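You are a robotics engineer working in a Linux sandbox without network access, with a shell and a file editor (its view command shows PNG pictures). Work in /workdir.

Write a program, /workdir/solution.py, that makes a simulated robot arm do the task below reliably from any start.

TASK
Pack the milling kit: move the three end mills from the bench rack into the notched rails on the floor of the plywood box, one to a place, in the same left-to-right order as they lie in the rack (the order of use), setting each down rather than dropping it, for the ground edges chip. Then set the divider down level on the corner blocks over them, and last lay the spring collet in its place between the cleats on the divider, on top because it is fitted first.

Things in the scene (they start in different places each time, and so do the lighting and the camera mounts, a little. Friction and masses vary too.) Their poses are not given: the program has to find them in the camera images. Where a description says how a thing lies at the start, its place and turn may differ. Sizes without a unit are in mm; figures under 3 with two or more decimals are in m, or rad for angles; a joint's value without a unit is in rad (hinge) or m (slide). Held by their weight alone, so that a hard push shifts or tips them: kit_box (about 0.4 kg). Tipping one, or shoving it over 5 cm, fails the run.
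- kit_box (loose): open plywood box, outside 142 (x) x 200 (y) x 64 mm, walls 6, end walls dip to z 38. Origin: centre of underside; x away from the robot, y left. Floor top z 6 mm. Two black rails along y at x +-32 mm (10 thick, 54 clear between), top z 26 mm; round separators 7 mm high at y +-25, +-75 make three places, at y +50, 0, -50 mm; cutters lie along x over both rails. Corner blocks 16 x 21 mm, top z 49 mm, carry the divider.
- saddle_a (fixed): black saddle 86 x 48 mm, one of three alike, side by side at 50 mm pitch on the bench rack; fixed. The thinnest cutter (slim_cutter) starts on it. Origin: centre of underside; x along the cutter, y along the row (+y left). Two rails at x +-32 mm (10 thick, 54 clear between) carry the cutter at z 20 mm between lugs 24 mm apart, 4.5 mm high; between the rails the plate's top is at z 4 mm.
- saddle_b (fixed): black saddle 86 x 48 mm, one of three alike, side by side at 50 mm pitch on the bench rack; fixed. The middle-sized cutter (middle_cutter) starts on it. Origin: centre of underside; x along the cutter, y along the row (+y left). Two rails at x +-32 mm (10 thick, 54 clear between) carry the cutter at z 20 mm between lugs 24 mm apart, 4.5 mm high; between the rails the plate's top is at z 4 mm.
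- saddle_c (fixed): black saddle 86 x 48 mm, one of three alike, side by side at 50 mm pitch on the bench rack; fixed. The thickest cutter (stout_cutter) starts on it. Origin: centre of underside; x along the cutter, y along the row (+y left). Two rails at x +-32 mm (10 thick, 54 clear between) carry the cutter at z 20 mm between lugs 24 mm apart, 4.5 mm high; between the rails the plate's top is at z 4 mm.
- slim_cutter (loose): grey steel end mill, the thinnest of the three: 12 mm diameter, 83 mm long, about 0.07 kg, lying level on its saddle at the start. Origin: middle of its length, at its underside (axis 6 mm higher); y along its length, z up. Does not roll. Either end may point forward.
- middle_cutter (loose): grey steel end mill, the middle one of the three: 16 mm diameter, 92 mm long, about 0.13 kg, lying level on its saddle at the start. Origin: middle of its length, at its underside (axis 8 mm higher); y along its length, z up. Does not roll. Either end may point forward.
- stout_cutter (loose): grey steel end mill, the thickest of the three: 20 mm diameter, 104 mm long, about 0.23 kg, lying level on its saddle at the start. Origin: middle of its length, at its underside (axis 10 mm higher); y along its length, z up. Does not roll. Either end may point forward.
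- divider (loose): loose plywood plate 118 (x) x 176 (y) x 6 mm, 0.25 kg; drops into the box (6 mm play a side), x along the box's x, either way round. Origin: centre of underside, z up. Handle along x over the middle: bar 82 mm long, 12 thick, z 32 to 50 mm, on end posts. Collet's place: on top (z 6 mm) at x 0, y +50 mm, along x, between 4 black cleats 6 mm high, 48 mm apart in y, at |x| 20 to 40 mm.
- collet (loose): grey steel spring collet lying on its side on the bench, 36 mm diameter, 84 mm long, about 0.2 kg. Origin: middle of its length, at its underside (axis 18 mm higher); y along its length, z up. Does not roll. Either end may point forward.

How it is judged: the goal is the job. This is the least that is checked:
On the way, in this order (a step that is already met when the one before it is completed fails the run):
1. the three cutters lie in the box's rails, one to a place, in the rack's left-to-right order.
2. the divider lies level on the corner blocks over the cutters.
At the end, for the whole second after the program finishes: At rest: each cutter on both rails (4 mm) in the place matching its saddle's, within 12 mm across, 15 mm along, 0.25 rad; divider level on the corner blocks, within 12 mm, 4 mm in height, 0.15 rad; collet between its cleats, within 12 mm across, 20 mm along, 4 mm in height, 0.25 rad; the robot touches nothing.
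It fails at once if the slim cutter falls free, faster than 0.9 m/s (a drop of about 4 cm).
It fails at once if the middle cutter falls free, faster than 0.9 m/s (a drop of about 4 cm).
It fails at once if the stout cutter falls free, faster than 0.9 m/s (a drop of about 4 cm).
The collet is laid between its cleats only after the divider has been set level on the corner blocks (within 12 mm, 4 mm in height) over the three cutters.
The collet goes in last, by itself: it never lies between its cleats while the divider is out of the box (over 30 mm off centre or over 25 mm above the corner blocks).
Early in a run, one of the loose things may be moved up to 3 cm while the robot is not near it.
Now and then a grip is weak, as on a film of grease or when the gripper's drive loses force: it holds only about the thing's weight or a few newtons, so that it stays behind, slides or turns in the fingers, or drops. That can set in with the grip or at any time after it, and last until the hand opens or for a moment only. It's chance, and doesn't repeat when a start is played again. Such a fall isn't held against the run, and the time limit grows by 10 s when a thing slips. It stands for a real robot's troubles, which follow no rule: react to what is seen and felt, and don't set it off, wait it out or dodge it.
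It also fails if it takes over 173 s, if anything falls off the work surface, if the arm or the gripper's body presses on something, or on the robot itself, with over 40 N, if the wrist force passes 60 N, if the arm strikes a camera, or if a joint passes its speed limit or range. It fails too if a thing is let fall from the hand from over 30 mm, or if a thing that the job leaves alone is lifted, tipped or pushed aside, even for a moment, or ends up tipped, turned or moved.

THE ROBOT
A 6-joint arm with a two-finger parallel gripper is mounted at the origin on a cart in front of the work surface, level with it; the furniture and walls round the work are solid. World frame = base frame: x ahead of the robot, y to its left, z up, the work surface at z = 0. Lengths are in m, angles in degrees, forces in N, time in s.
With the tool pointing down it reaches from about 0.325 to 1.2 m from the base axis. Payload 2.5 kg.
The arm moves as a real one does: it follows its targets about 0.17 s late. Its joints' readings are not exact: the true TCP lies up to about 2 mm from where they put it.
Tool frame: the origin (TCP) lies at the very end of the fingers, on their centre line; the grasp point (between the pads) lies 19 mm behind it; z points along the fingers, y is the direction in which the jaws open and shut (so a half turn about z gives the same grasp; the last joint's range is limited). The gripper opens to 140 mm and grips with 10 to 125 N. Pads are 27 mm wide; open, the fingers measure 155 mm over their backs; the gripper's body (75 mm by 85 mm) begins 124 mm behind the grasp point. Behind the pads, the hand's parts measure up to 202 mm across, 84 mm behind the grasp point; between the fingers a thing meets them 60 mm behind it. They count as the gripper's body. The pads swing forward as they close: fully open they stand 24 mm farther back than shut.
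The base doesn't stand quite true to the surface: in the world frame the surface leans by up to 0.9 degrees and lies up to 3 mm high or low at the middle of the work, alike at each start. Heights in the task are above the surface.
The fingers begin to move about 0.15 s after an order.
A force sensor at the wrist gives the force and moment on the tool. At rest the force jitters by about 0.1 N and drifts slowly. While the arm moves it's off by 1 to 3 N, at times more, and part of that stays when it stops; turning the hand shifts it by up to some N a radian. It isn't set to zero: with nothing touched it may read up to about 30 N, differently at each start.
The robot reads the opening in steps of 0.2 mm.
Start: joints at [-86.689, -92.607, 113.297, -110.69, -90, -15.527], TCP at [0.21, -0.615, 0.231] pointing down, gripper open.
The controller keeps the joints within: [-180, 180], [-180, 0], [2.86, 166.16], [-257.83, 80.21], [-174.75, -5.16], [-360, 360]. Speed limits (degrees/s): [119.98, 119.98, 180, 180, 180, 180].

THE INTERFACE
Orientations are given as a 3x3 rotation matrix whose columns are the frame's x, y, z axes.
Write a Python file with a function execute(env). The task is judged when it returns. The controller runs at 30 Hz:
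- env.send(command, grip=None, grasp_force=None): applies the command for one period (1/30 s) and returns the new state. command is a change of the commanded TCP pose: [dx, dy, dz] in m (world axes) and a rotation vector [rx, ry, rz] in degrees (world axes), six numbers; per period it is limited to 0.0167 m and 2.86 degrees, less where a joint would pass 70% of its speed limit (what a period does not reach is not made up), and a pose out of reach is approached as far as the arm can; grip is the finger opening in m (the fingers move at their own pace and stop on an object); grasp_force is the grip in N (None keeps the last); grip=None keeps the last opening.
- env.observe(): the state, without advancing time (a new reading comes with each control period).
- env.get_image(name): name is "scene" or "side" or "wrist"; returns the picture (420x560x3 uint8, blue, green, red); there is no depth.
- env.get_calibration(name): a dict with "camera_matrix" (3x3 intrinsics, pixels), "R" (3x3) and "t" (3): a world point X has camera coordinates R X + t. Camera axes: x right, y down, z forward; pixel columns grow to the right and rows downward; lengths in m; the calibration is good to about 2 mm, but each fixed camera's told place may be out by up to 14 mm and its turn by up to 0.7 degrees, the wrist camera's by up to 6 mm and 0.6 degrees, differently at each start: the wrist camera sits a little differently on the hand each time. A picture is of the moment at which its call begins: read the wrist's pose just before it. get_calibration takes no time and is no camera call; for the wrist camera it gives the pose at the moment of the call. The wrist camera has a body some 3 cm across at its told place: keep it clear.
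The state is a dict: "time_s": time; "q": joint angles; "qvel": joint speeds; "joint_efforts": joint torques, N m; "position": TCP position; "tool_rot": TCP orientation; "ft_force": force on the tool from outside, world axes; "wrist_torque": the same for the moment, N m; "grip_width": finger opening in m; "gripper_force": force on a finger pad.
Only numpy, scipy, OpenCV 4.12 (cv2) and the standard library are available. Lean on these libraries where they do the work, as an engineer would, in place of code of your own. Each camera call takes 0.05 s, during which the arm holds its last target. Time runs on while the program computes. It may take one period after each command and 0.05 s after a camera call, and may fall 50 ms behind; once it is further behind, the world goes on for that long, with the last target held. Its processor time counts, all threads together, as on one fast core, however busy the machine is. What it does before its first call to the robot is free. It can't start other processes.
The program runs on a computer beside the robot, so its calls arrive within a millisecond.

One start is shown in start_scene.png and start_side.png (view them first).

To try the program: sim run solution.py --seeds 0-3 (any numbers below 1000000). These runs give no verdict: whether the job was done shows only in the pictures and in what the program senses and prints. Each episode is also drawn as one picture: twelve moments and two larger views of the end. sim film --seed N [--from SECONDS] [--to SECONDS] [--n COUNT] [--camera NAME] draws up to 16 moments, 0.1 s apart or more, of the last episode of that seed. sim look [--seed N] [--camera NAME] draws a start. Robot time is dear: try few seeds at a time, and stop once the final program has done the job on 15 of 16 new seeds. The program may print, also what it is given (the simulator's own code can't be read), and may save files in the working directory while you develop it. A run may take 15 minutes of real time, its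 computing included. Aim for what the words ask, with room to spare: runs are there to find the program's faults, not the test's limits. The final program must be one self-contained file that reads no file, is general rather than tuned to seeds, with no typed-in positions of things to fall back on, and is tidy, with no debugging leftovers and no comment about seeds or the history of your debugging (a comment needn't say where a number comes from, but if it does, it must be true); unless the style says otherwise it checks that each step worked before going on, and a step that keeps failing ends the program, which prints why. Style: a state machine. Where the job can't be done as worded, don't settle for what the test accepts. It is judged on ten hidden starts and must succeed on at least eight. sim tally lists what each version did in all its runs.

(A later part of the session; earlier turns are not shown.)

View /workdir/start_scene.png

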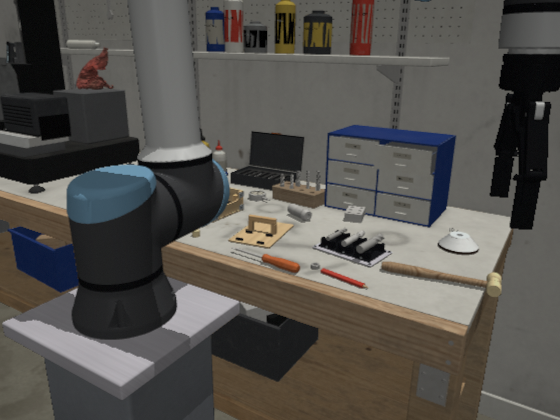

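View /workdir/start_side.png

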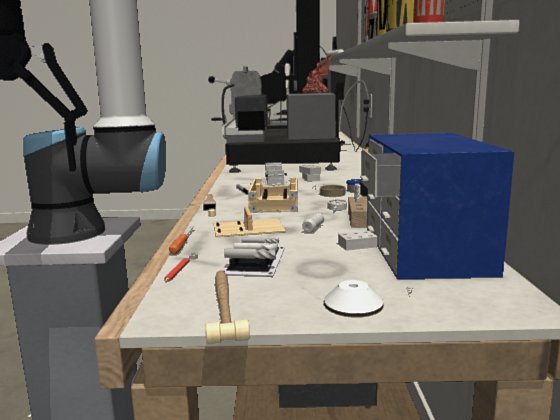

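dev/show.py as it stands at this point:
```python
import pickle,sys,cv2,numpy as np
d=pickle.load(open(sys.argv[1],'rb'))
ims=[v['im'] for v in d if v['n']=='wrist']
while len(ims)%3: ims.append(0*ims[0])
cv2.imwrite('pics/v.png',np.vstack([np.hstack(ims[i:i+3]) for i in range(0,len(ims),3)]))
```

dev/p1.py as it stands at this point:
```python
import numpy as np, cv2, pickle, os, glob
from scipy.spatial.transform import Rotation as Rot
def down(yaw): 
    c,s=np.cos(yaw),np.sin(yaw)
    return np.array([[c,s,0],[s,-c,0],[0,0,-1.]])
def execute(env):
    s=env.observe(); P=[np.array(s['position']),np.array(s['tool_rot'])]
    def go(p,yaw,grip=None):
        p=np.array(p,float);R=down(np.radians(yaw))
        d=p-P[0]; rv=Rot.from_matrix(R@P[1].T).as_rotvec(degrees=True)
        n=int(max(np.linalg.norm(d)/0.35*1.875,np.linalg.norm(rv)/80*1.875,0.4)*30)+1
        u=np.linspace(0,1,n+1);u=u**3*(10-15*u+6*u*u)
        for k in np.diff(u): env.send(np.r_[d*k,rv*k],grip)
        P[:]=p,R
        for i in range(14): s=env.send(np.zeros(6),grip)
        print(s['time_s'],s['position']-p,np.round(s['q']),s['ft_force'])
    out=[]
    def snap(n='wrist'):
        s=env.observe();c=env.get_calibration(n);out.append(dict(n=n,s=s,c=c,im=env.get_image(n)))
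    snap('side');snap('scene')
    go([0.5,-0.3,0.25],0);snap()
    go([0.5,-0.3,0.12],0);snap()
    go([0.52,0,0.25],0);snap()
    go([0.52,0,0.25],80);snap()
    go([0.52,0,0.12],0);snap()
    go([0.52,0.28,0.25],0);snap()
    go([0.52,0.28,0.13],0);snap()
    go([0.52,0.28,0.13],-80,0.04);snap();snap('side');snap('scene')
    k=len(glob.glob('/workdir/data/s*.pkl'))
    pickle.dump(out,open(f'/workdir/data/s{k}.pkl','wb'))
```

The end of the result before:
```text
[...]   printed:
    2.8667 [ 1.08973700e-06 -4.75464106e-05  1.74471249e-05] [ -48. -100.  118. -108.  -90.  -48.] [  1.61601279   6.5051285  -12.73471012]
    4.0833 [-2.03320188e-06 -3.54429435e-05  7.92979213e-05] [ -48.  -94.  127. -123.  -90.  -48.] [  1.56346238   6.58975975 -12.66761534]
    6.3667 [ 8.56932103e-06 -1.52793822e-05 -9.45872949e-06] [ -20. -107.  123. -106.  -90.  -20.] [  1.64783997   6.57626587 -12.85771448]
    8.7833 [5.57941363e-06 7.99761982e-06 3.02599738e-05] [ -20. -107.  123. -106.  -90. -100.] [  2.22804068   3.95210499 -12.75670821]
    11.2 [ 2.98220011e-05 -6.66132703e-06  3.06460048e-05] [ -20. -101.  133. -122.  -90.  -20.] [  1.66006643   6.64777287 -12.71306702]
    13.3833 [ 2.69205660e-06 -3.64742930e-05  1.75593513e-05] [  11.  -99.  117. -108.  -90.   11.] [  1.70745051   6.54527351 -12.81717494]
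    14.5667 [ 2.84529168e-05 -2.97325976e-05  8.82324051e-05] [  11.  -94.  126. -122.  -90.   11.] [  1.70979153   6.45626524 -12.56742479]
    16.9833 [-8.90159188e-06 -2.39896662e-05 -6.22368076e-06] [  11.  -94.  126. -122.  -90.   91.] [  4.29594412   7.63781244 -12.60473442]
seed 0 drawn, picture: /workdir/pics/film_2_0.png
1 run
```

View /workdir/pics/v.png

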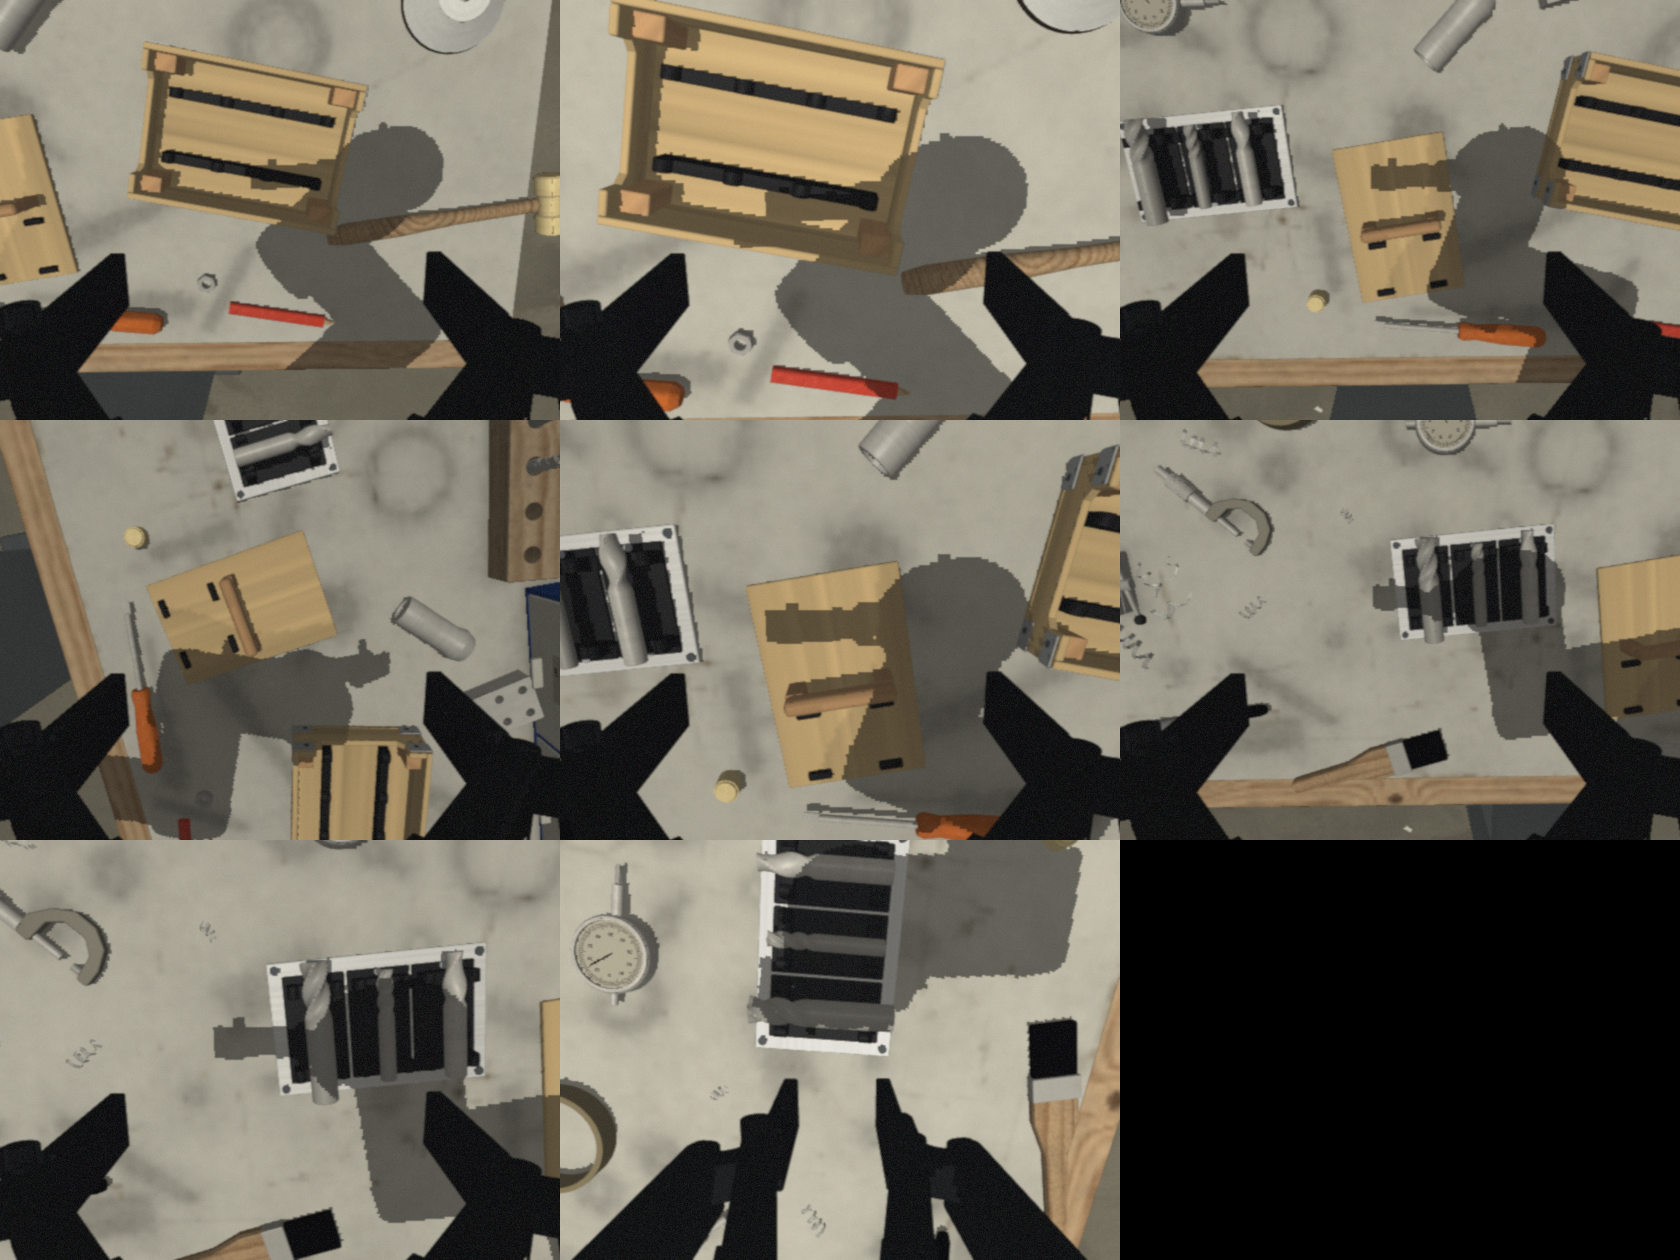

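```bash
cd /workdir; rm pics/look_*; for s in $(seq 0 15); do sim look --seed $s --camera side; done | tail -2; python3 - <<'E'
import cv2,glob,numpy as np,re
f=sorted(glob.glob('pics/look_*'),key=lambda s:int(re.findall(r'\d+',s)[0]))
ims=[cv2.resize(cv2.imread(x)[150:320,160:400],None,fx=2,fy=2,interpolation=cv2.INTER_CUBIC) for x in f]
cv2.imwrite('pics/v.png',np.vstack([np.hstack(ims[i:i+4]) for i in range(0,16,4)]))
E
```

View /workdir/pics/v.png

```text
picture: /workdir/pics/look_19.png
picture: /workdir/pics/look_20.png
```

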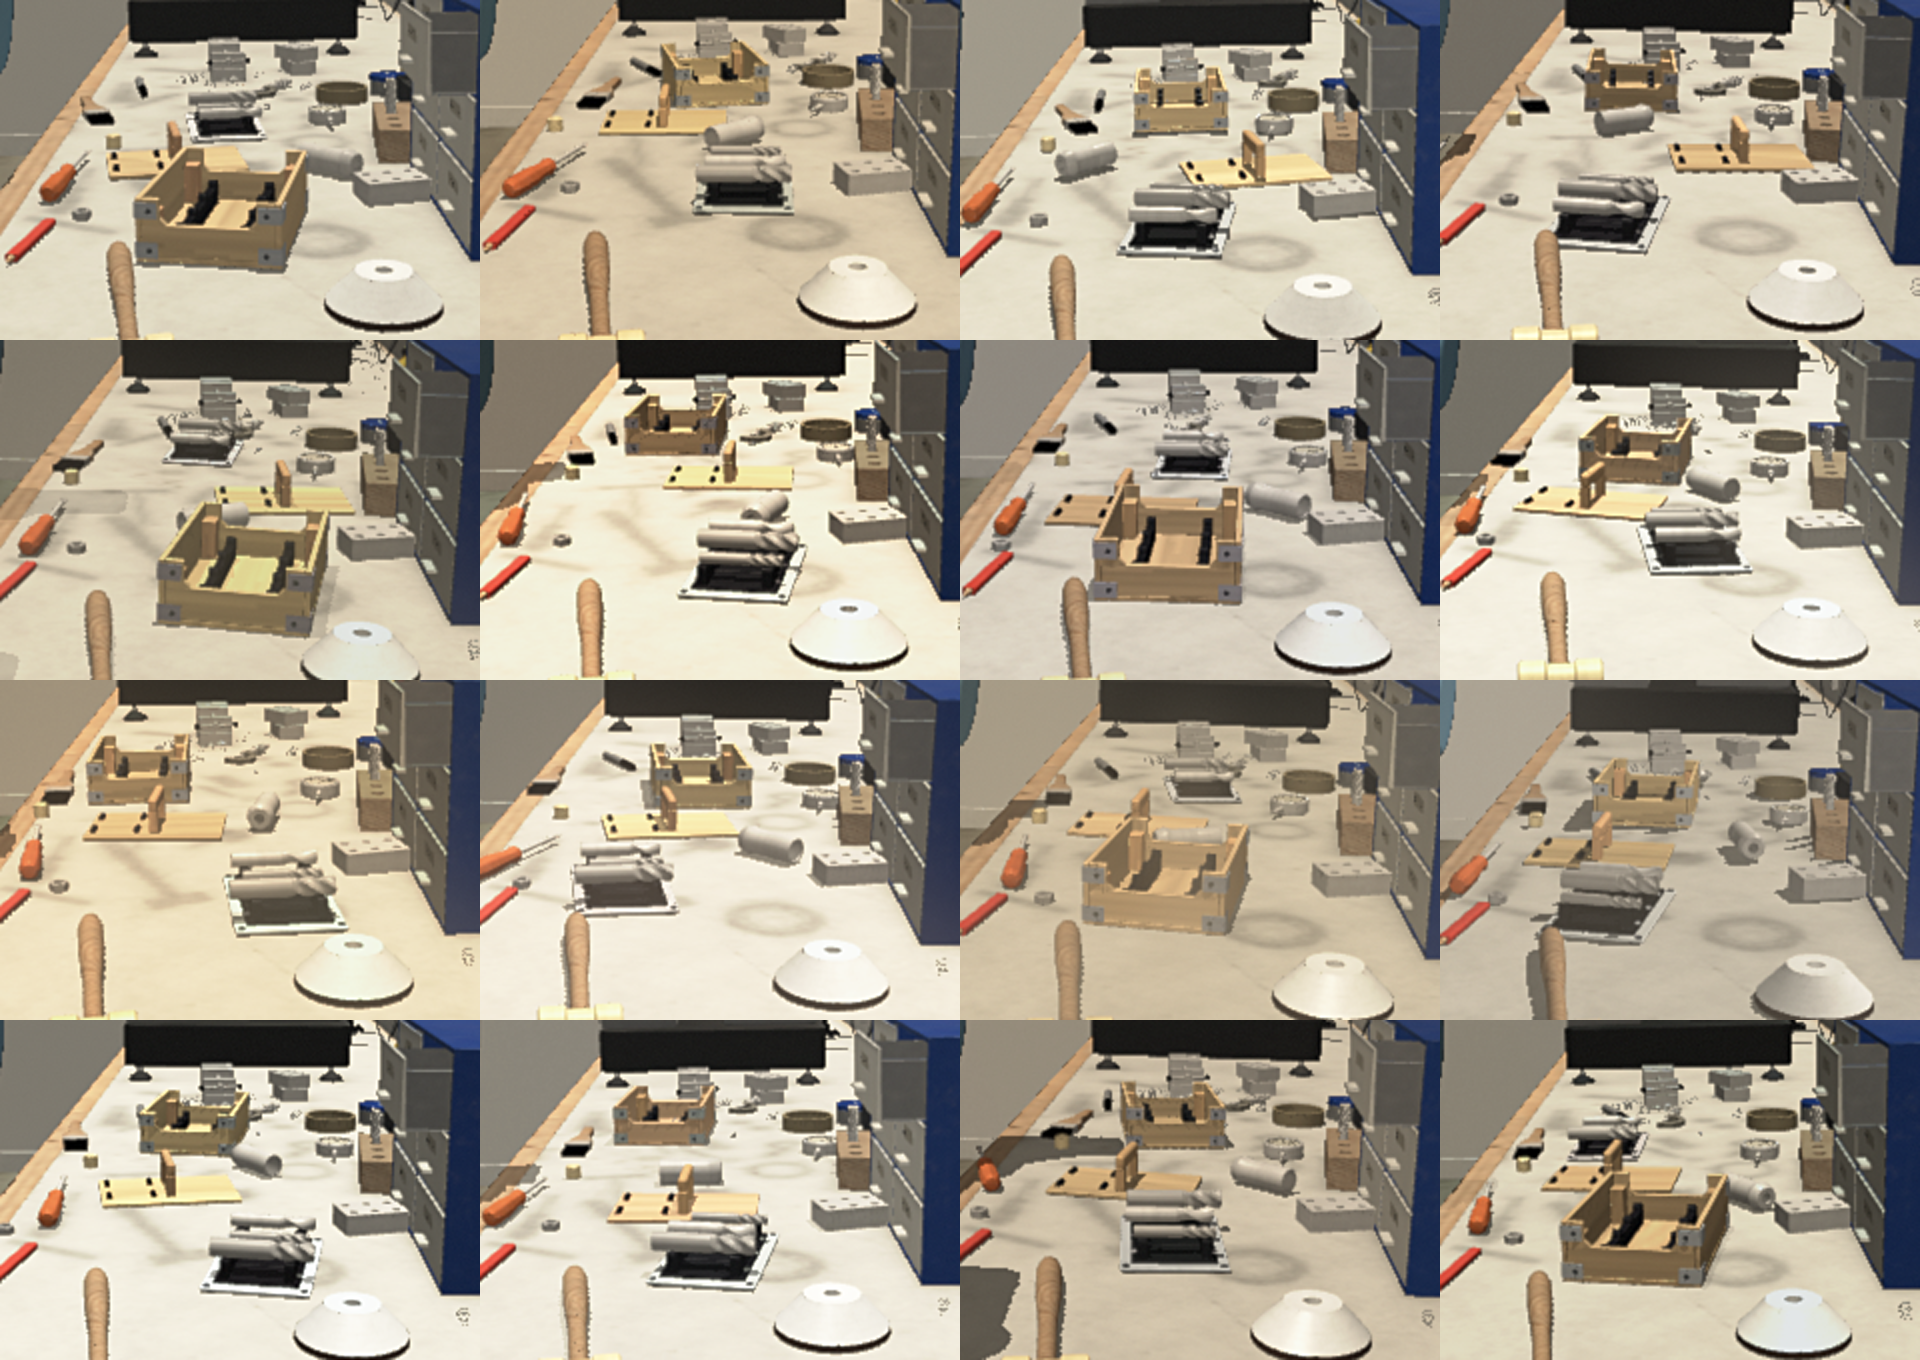

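```bash
cd /workdir; python3 - <<'E'
s=open('dev/p1.py').read()
a=s.index("    snap('side');snap('scene')\n    go([0.5,-0.3"); b=s.index("    k=len(")
s=s[:a]+"""    go([0.56,-0.24,0.28],0);snap()
    go([0.56,0,0.28],0);snap()
    go([0.56,0.24,0.28],0);snap()
    go([0.55,0.25,0.13],0,0.14);snap()
    go([0.55,0.0,0.17],0,0.08);snap()
    go([0.55,0.0,0.17],90,0.04);snap()
    go([0.55,-0.25,0.14],90,0.0);snap()
    go([0.55,-0.25,0.13],0,0.14);snap()
"""+s[b:].replace("k=len(glob.glob('/workdir/data/s*.pkl'))","k=int(abs(out[0]['c']['camera_matrix'][0][0])*1000)%100000+int(out[0]['im'].mean()*1000)")
s=s.replace("        print(s['time_s']","        0 and print(s['time_s']")
s+="    print(k)\n"
open('dev/p1.py','w').write(s)
E
sim run dev/p1.py --seeds 4-5;  sim run dev/p1.py --seeds 10-11; sim run dev/p1.py --seeds 8; ls data
```

```text
seed 4: ran (18.63 s)
  peaks (forces smoothed over 0.04 s; joint_speed as a share of its limit): {'wrist_N': 1.69, 'joint_speed': 0.43}
  printed:
    165314
seed 5: ran (18.63 s)
  peaks (forces smoothed over 0.04 s; joint_speed as a share of its limit): {'wrist_N': 1.69, 'joint_speed': 0.43}
  printed:
    177030
seed 4 drawn, picture: /workdir/pics/film_4_4.png
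seed 5 drawn, picture: /workdir/pics/film_4_5.png
2 run
seed 10: ran (18.63 s)
  peaks (forces smoothed over 0.04 s; joint_speed as a share of its limit): {'wrist_N': 1.69, 'joint_speed': 0.43}
  printed:
    166437
seed 11: ran (18.63 s)
  peaks (forces smoothed over 0.04 s; joint_speed as a share of its limit): {'wrist_N': 1.69, 'joint_speed': 0.43}
  printed:
    169980
seed 10 drawn, picture: /workdir/pics/film_6_10.png
seed 11 drawn, picture: /workdir/pics/film_6_11.png
2 run
seed 8: ran (18.63 s)
  peaks (forces smoothed over 0.04 s; joint_speed as a share of its limit): {'wrist_N': 1.69, 'joint_speed': 0.43}
  printed:
    175348
seed 8 drawn, picture: /workdir/pics/film_7_8.png
1 run
s0.pkl
s165314.pkl
s166437.pkl
s169980.pkl
s175348.pkl
s177030.pkl
```

```bash
cd /workdir/data; mv s165314.pkl d4.pkl; mv s177030.pkl d5.pkl; mv s166437.pkl d10.pkl; mv s169980.pkl d11.pkl; mv s175348.pkl d8.pkl; mv s0.pkl d0.pkl; cd ..; for k in 4 5 10 11 8; do python3 dev/show.py data/d$k.pkl; mv pics/v.png pics/v$k.png; done
```

View /workdir/pics/v5.png

View /workdir/pics/v10.png

View /workdir/pics/v11.png

View /workdir/pics/v4.png

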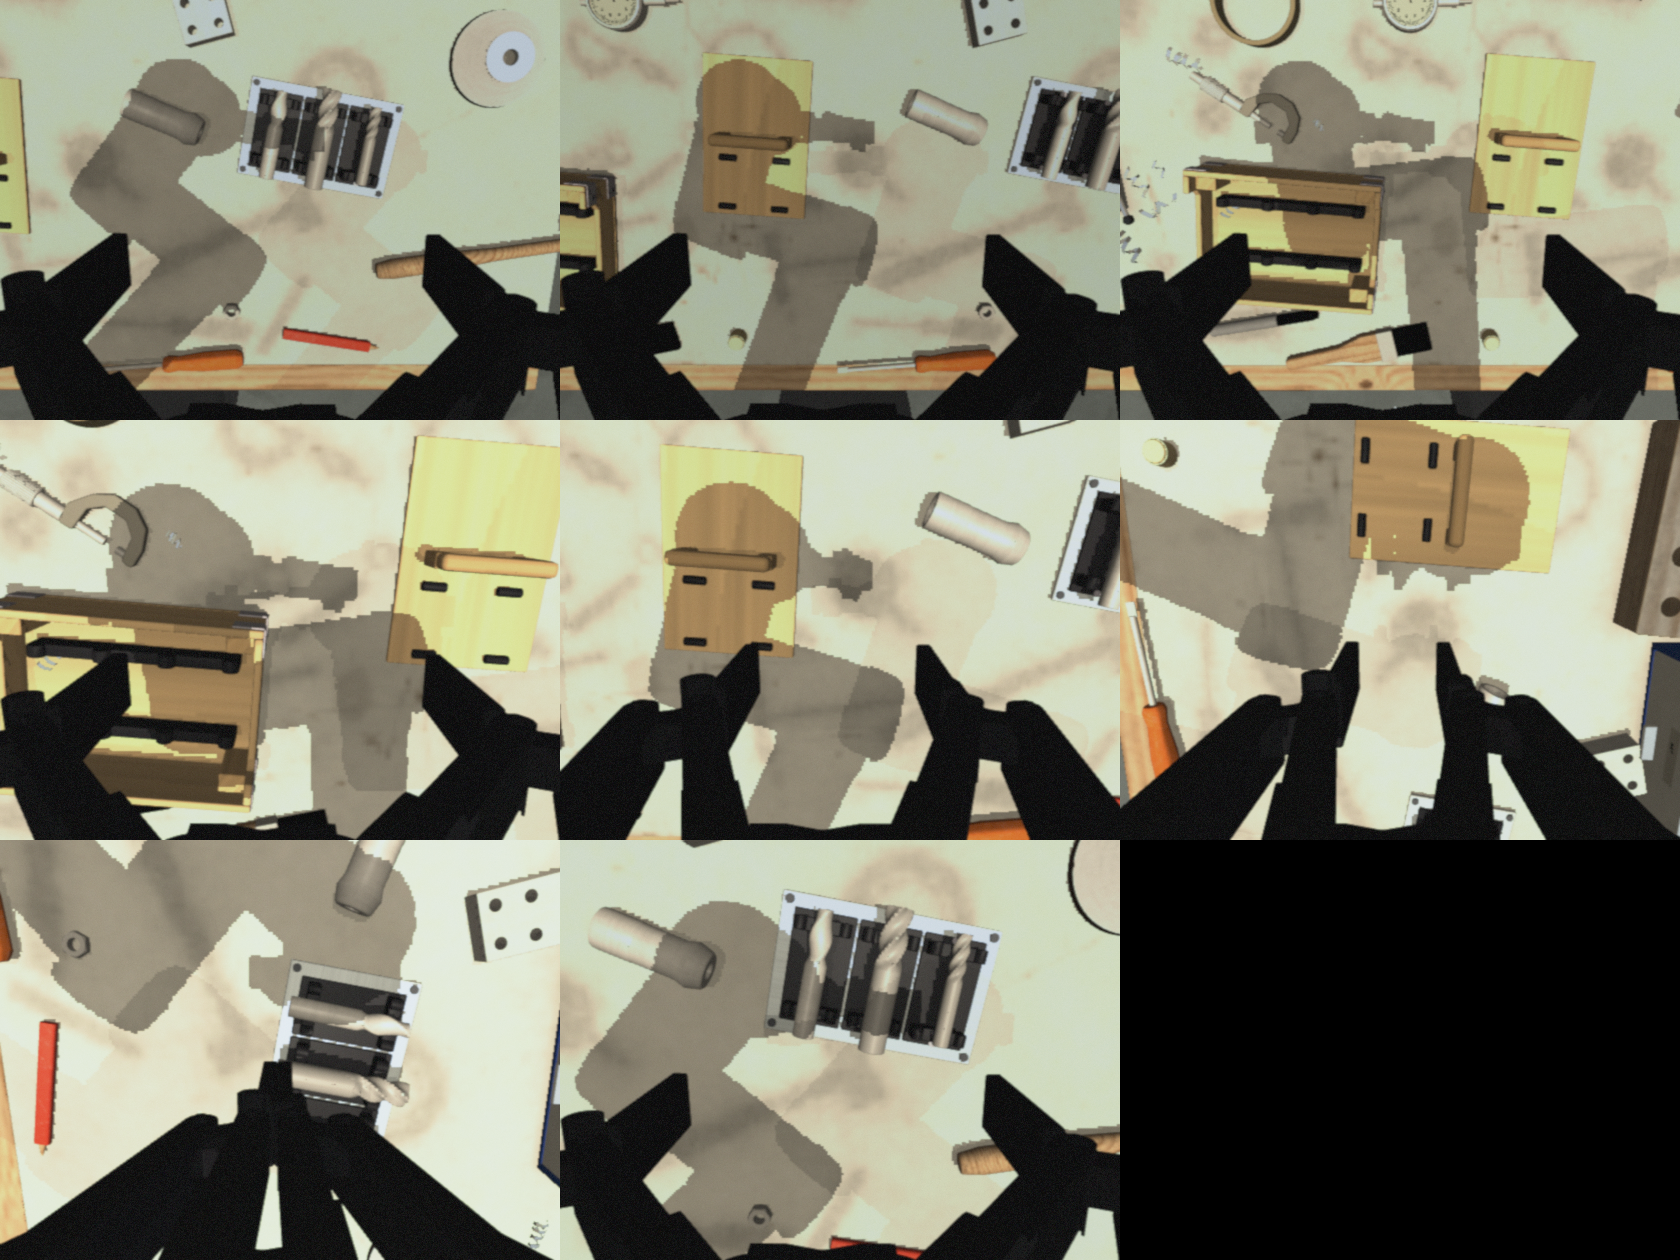

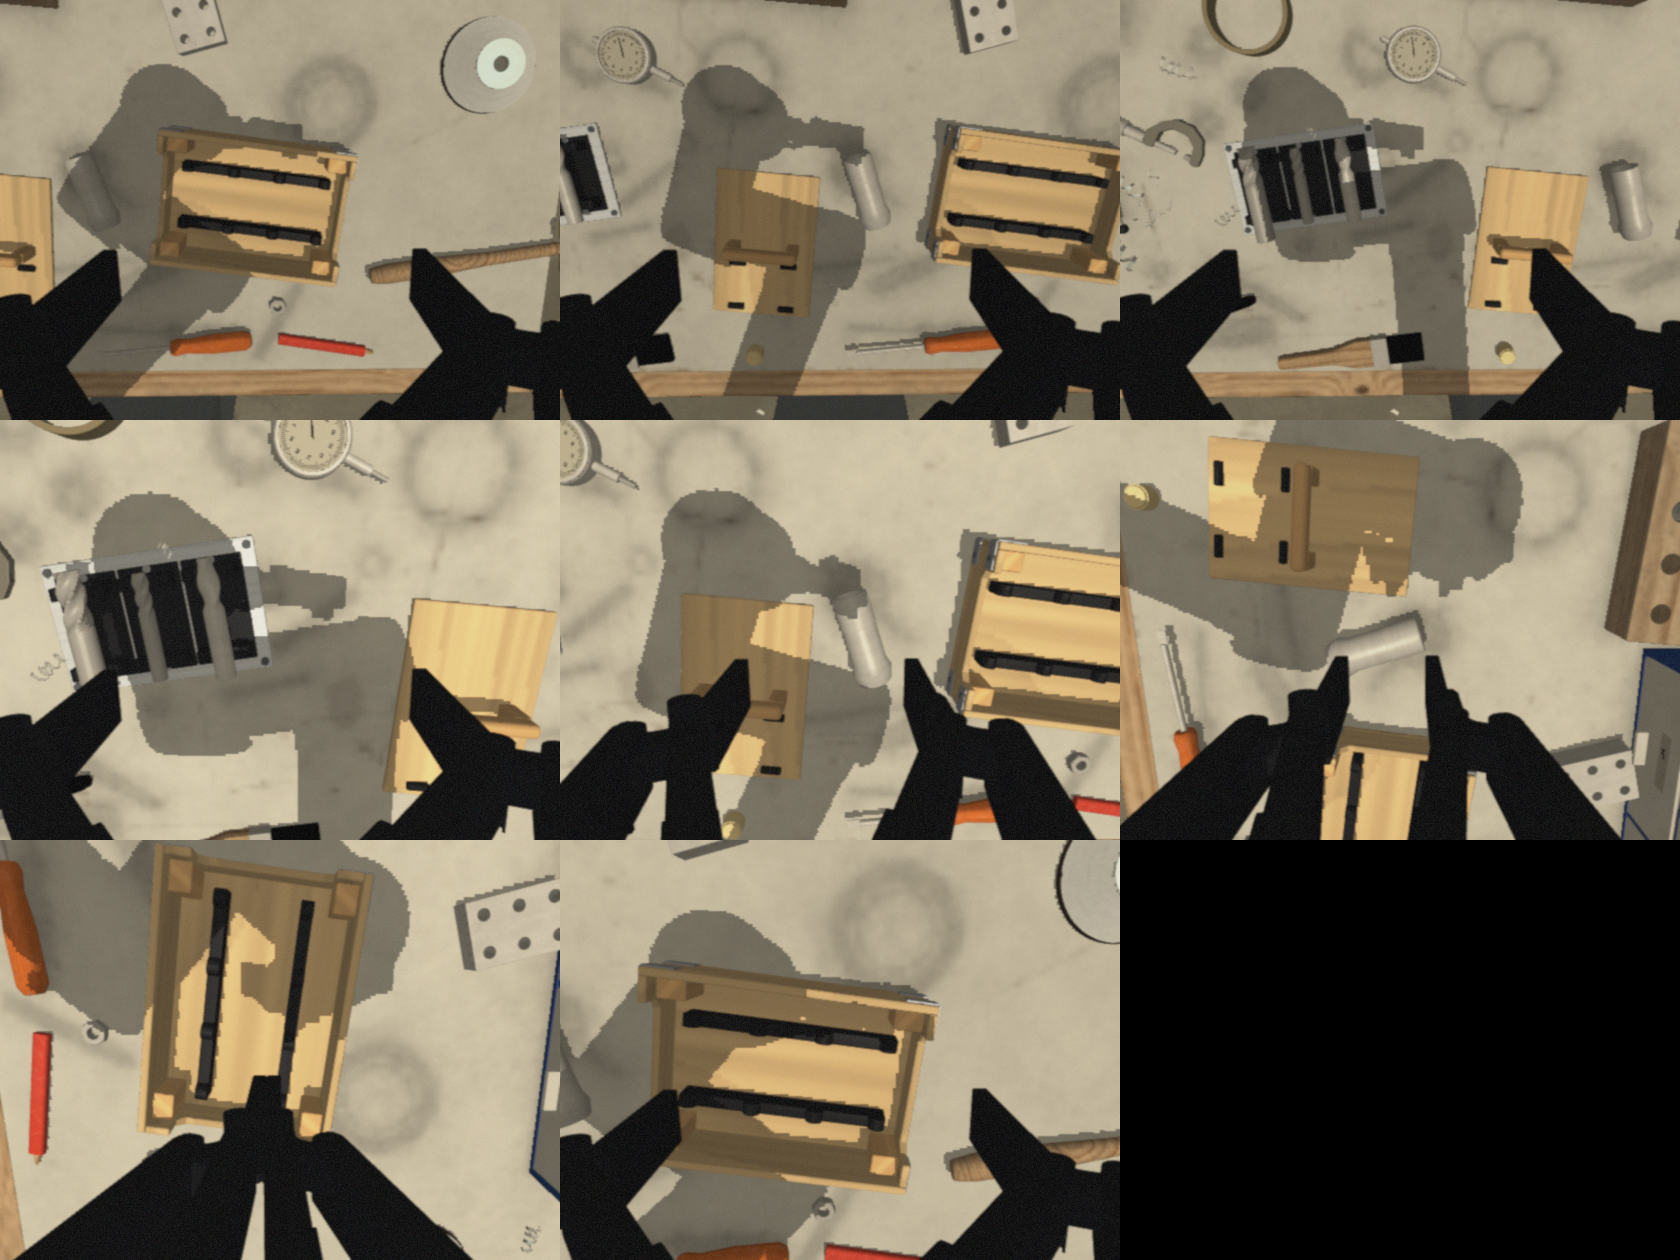

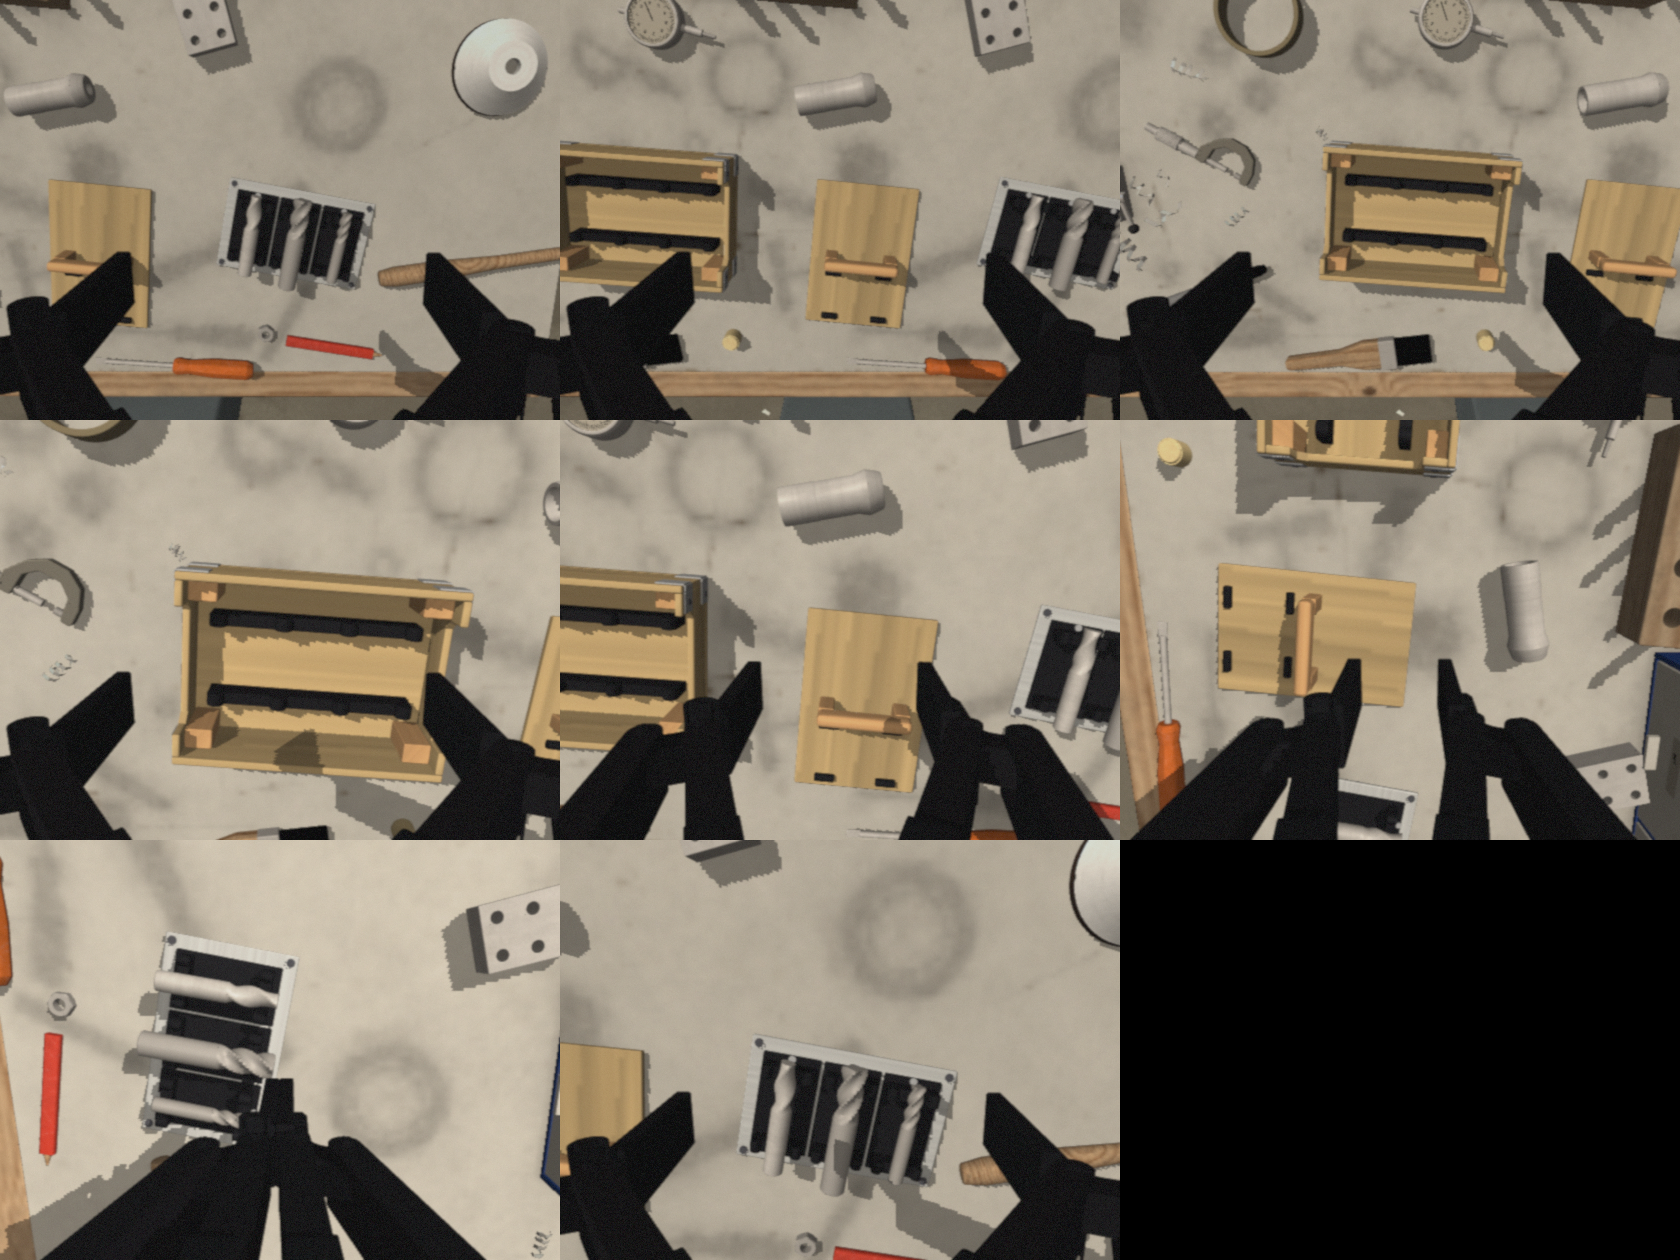

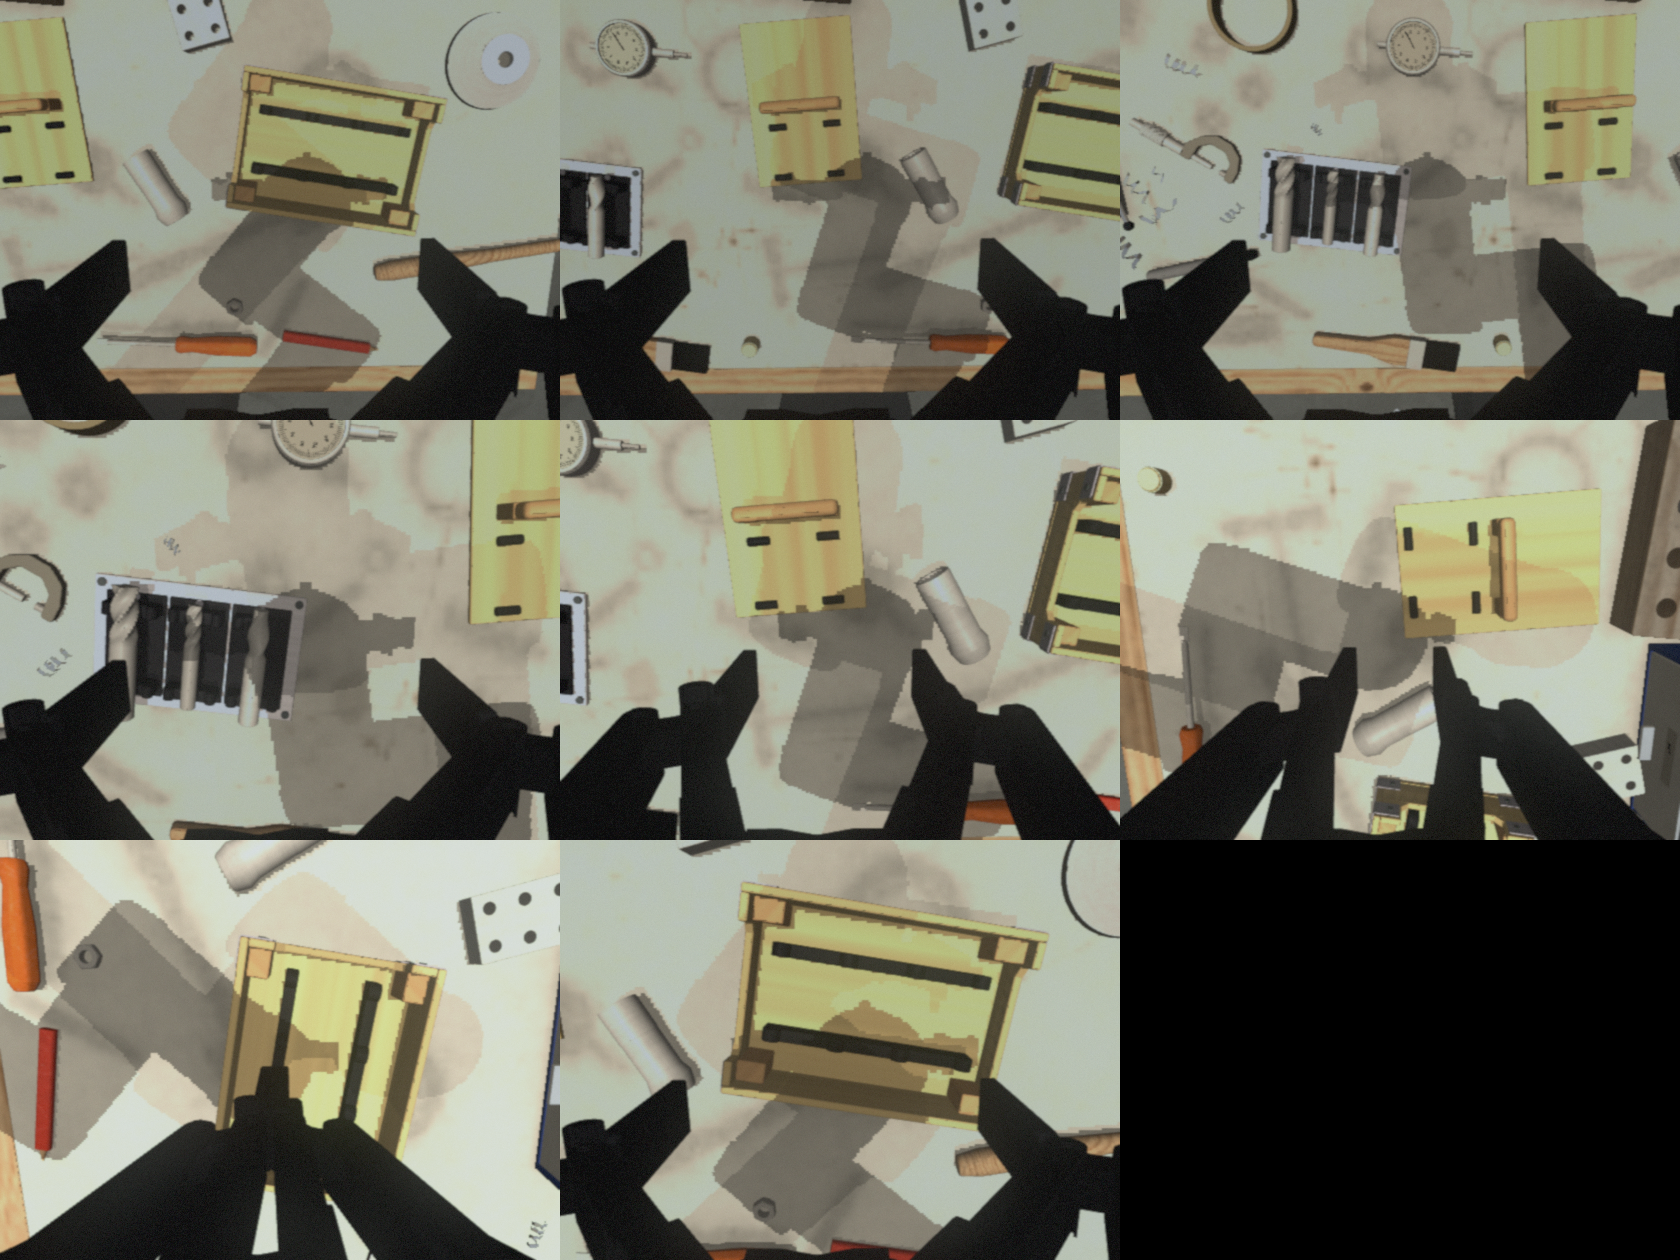

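```bash
cd /workdir; cat > dev/chroma.py <<'E'
import pickle,cv2,numpy as np
rows=[]
for k in (4,5,10,11,8):
    d=[v for v in pickle.load(open(f'data/d{k}.pkl','rb')) if v['n']=='wrist']
    r=[]
    for i in (1,4,7):
        im=cv2.GaussianBlur(d[i]['im'].astype(np.float32),(0,0),1.0)+4
        L=np.log(im); y=(L[...,1]+L[...,2])/2-L[...,0]
        y-=np.median(y[:230])
        g=np.clip(128+y*700,0,255).astype(np.uint8)
        r.append(g[:330])
    rows.append(np.hstack(r))
cv2.imwrite('pics/v.png',np.vstack(rows))
d=pickle.load(open('data/d11.pkl','rb'))
z=lambda im,x,y,w,h,f:cv2.resize(im[y:y+h,x:x+w],None,fx=f,fy=f,interpolation=cv2.INTER_CUBIC)
a=np.hstack([z(d[4]['im'],160,230,60,80,6),z(d[4]['im'],340,230,60,80,6),z(d[4]['im'],210,40,120,80,6)])
b=np.hstack([z(d[7]['im'],170,180,240,180,3),z(d[3]['im'],160,130,240,180,3)])
cv2.imwrite('pics/w.png',np.vstack([a,b]))
E
python3 dev/chroma.py
```

View /workdir/pics/v.png

View /workdir/pics/w.png

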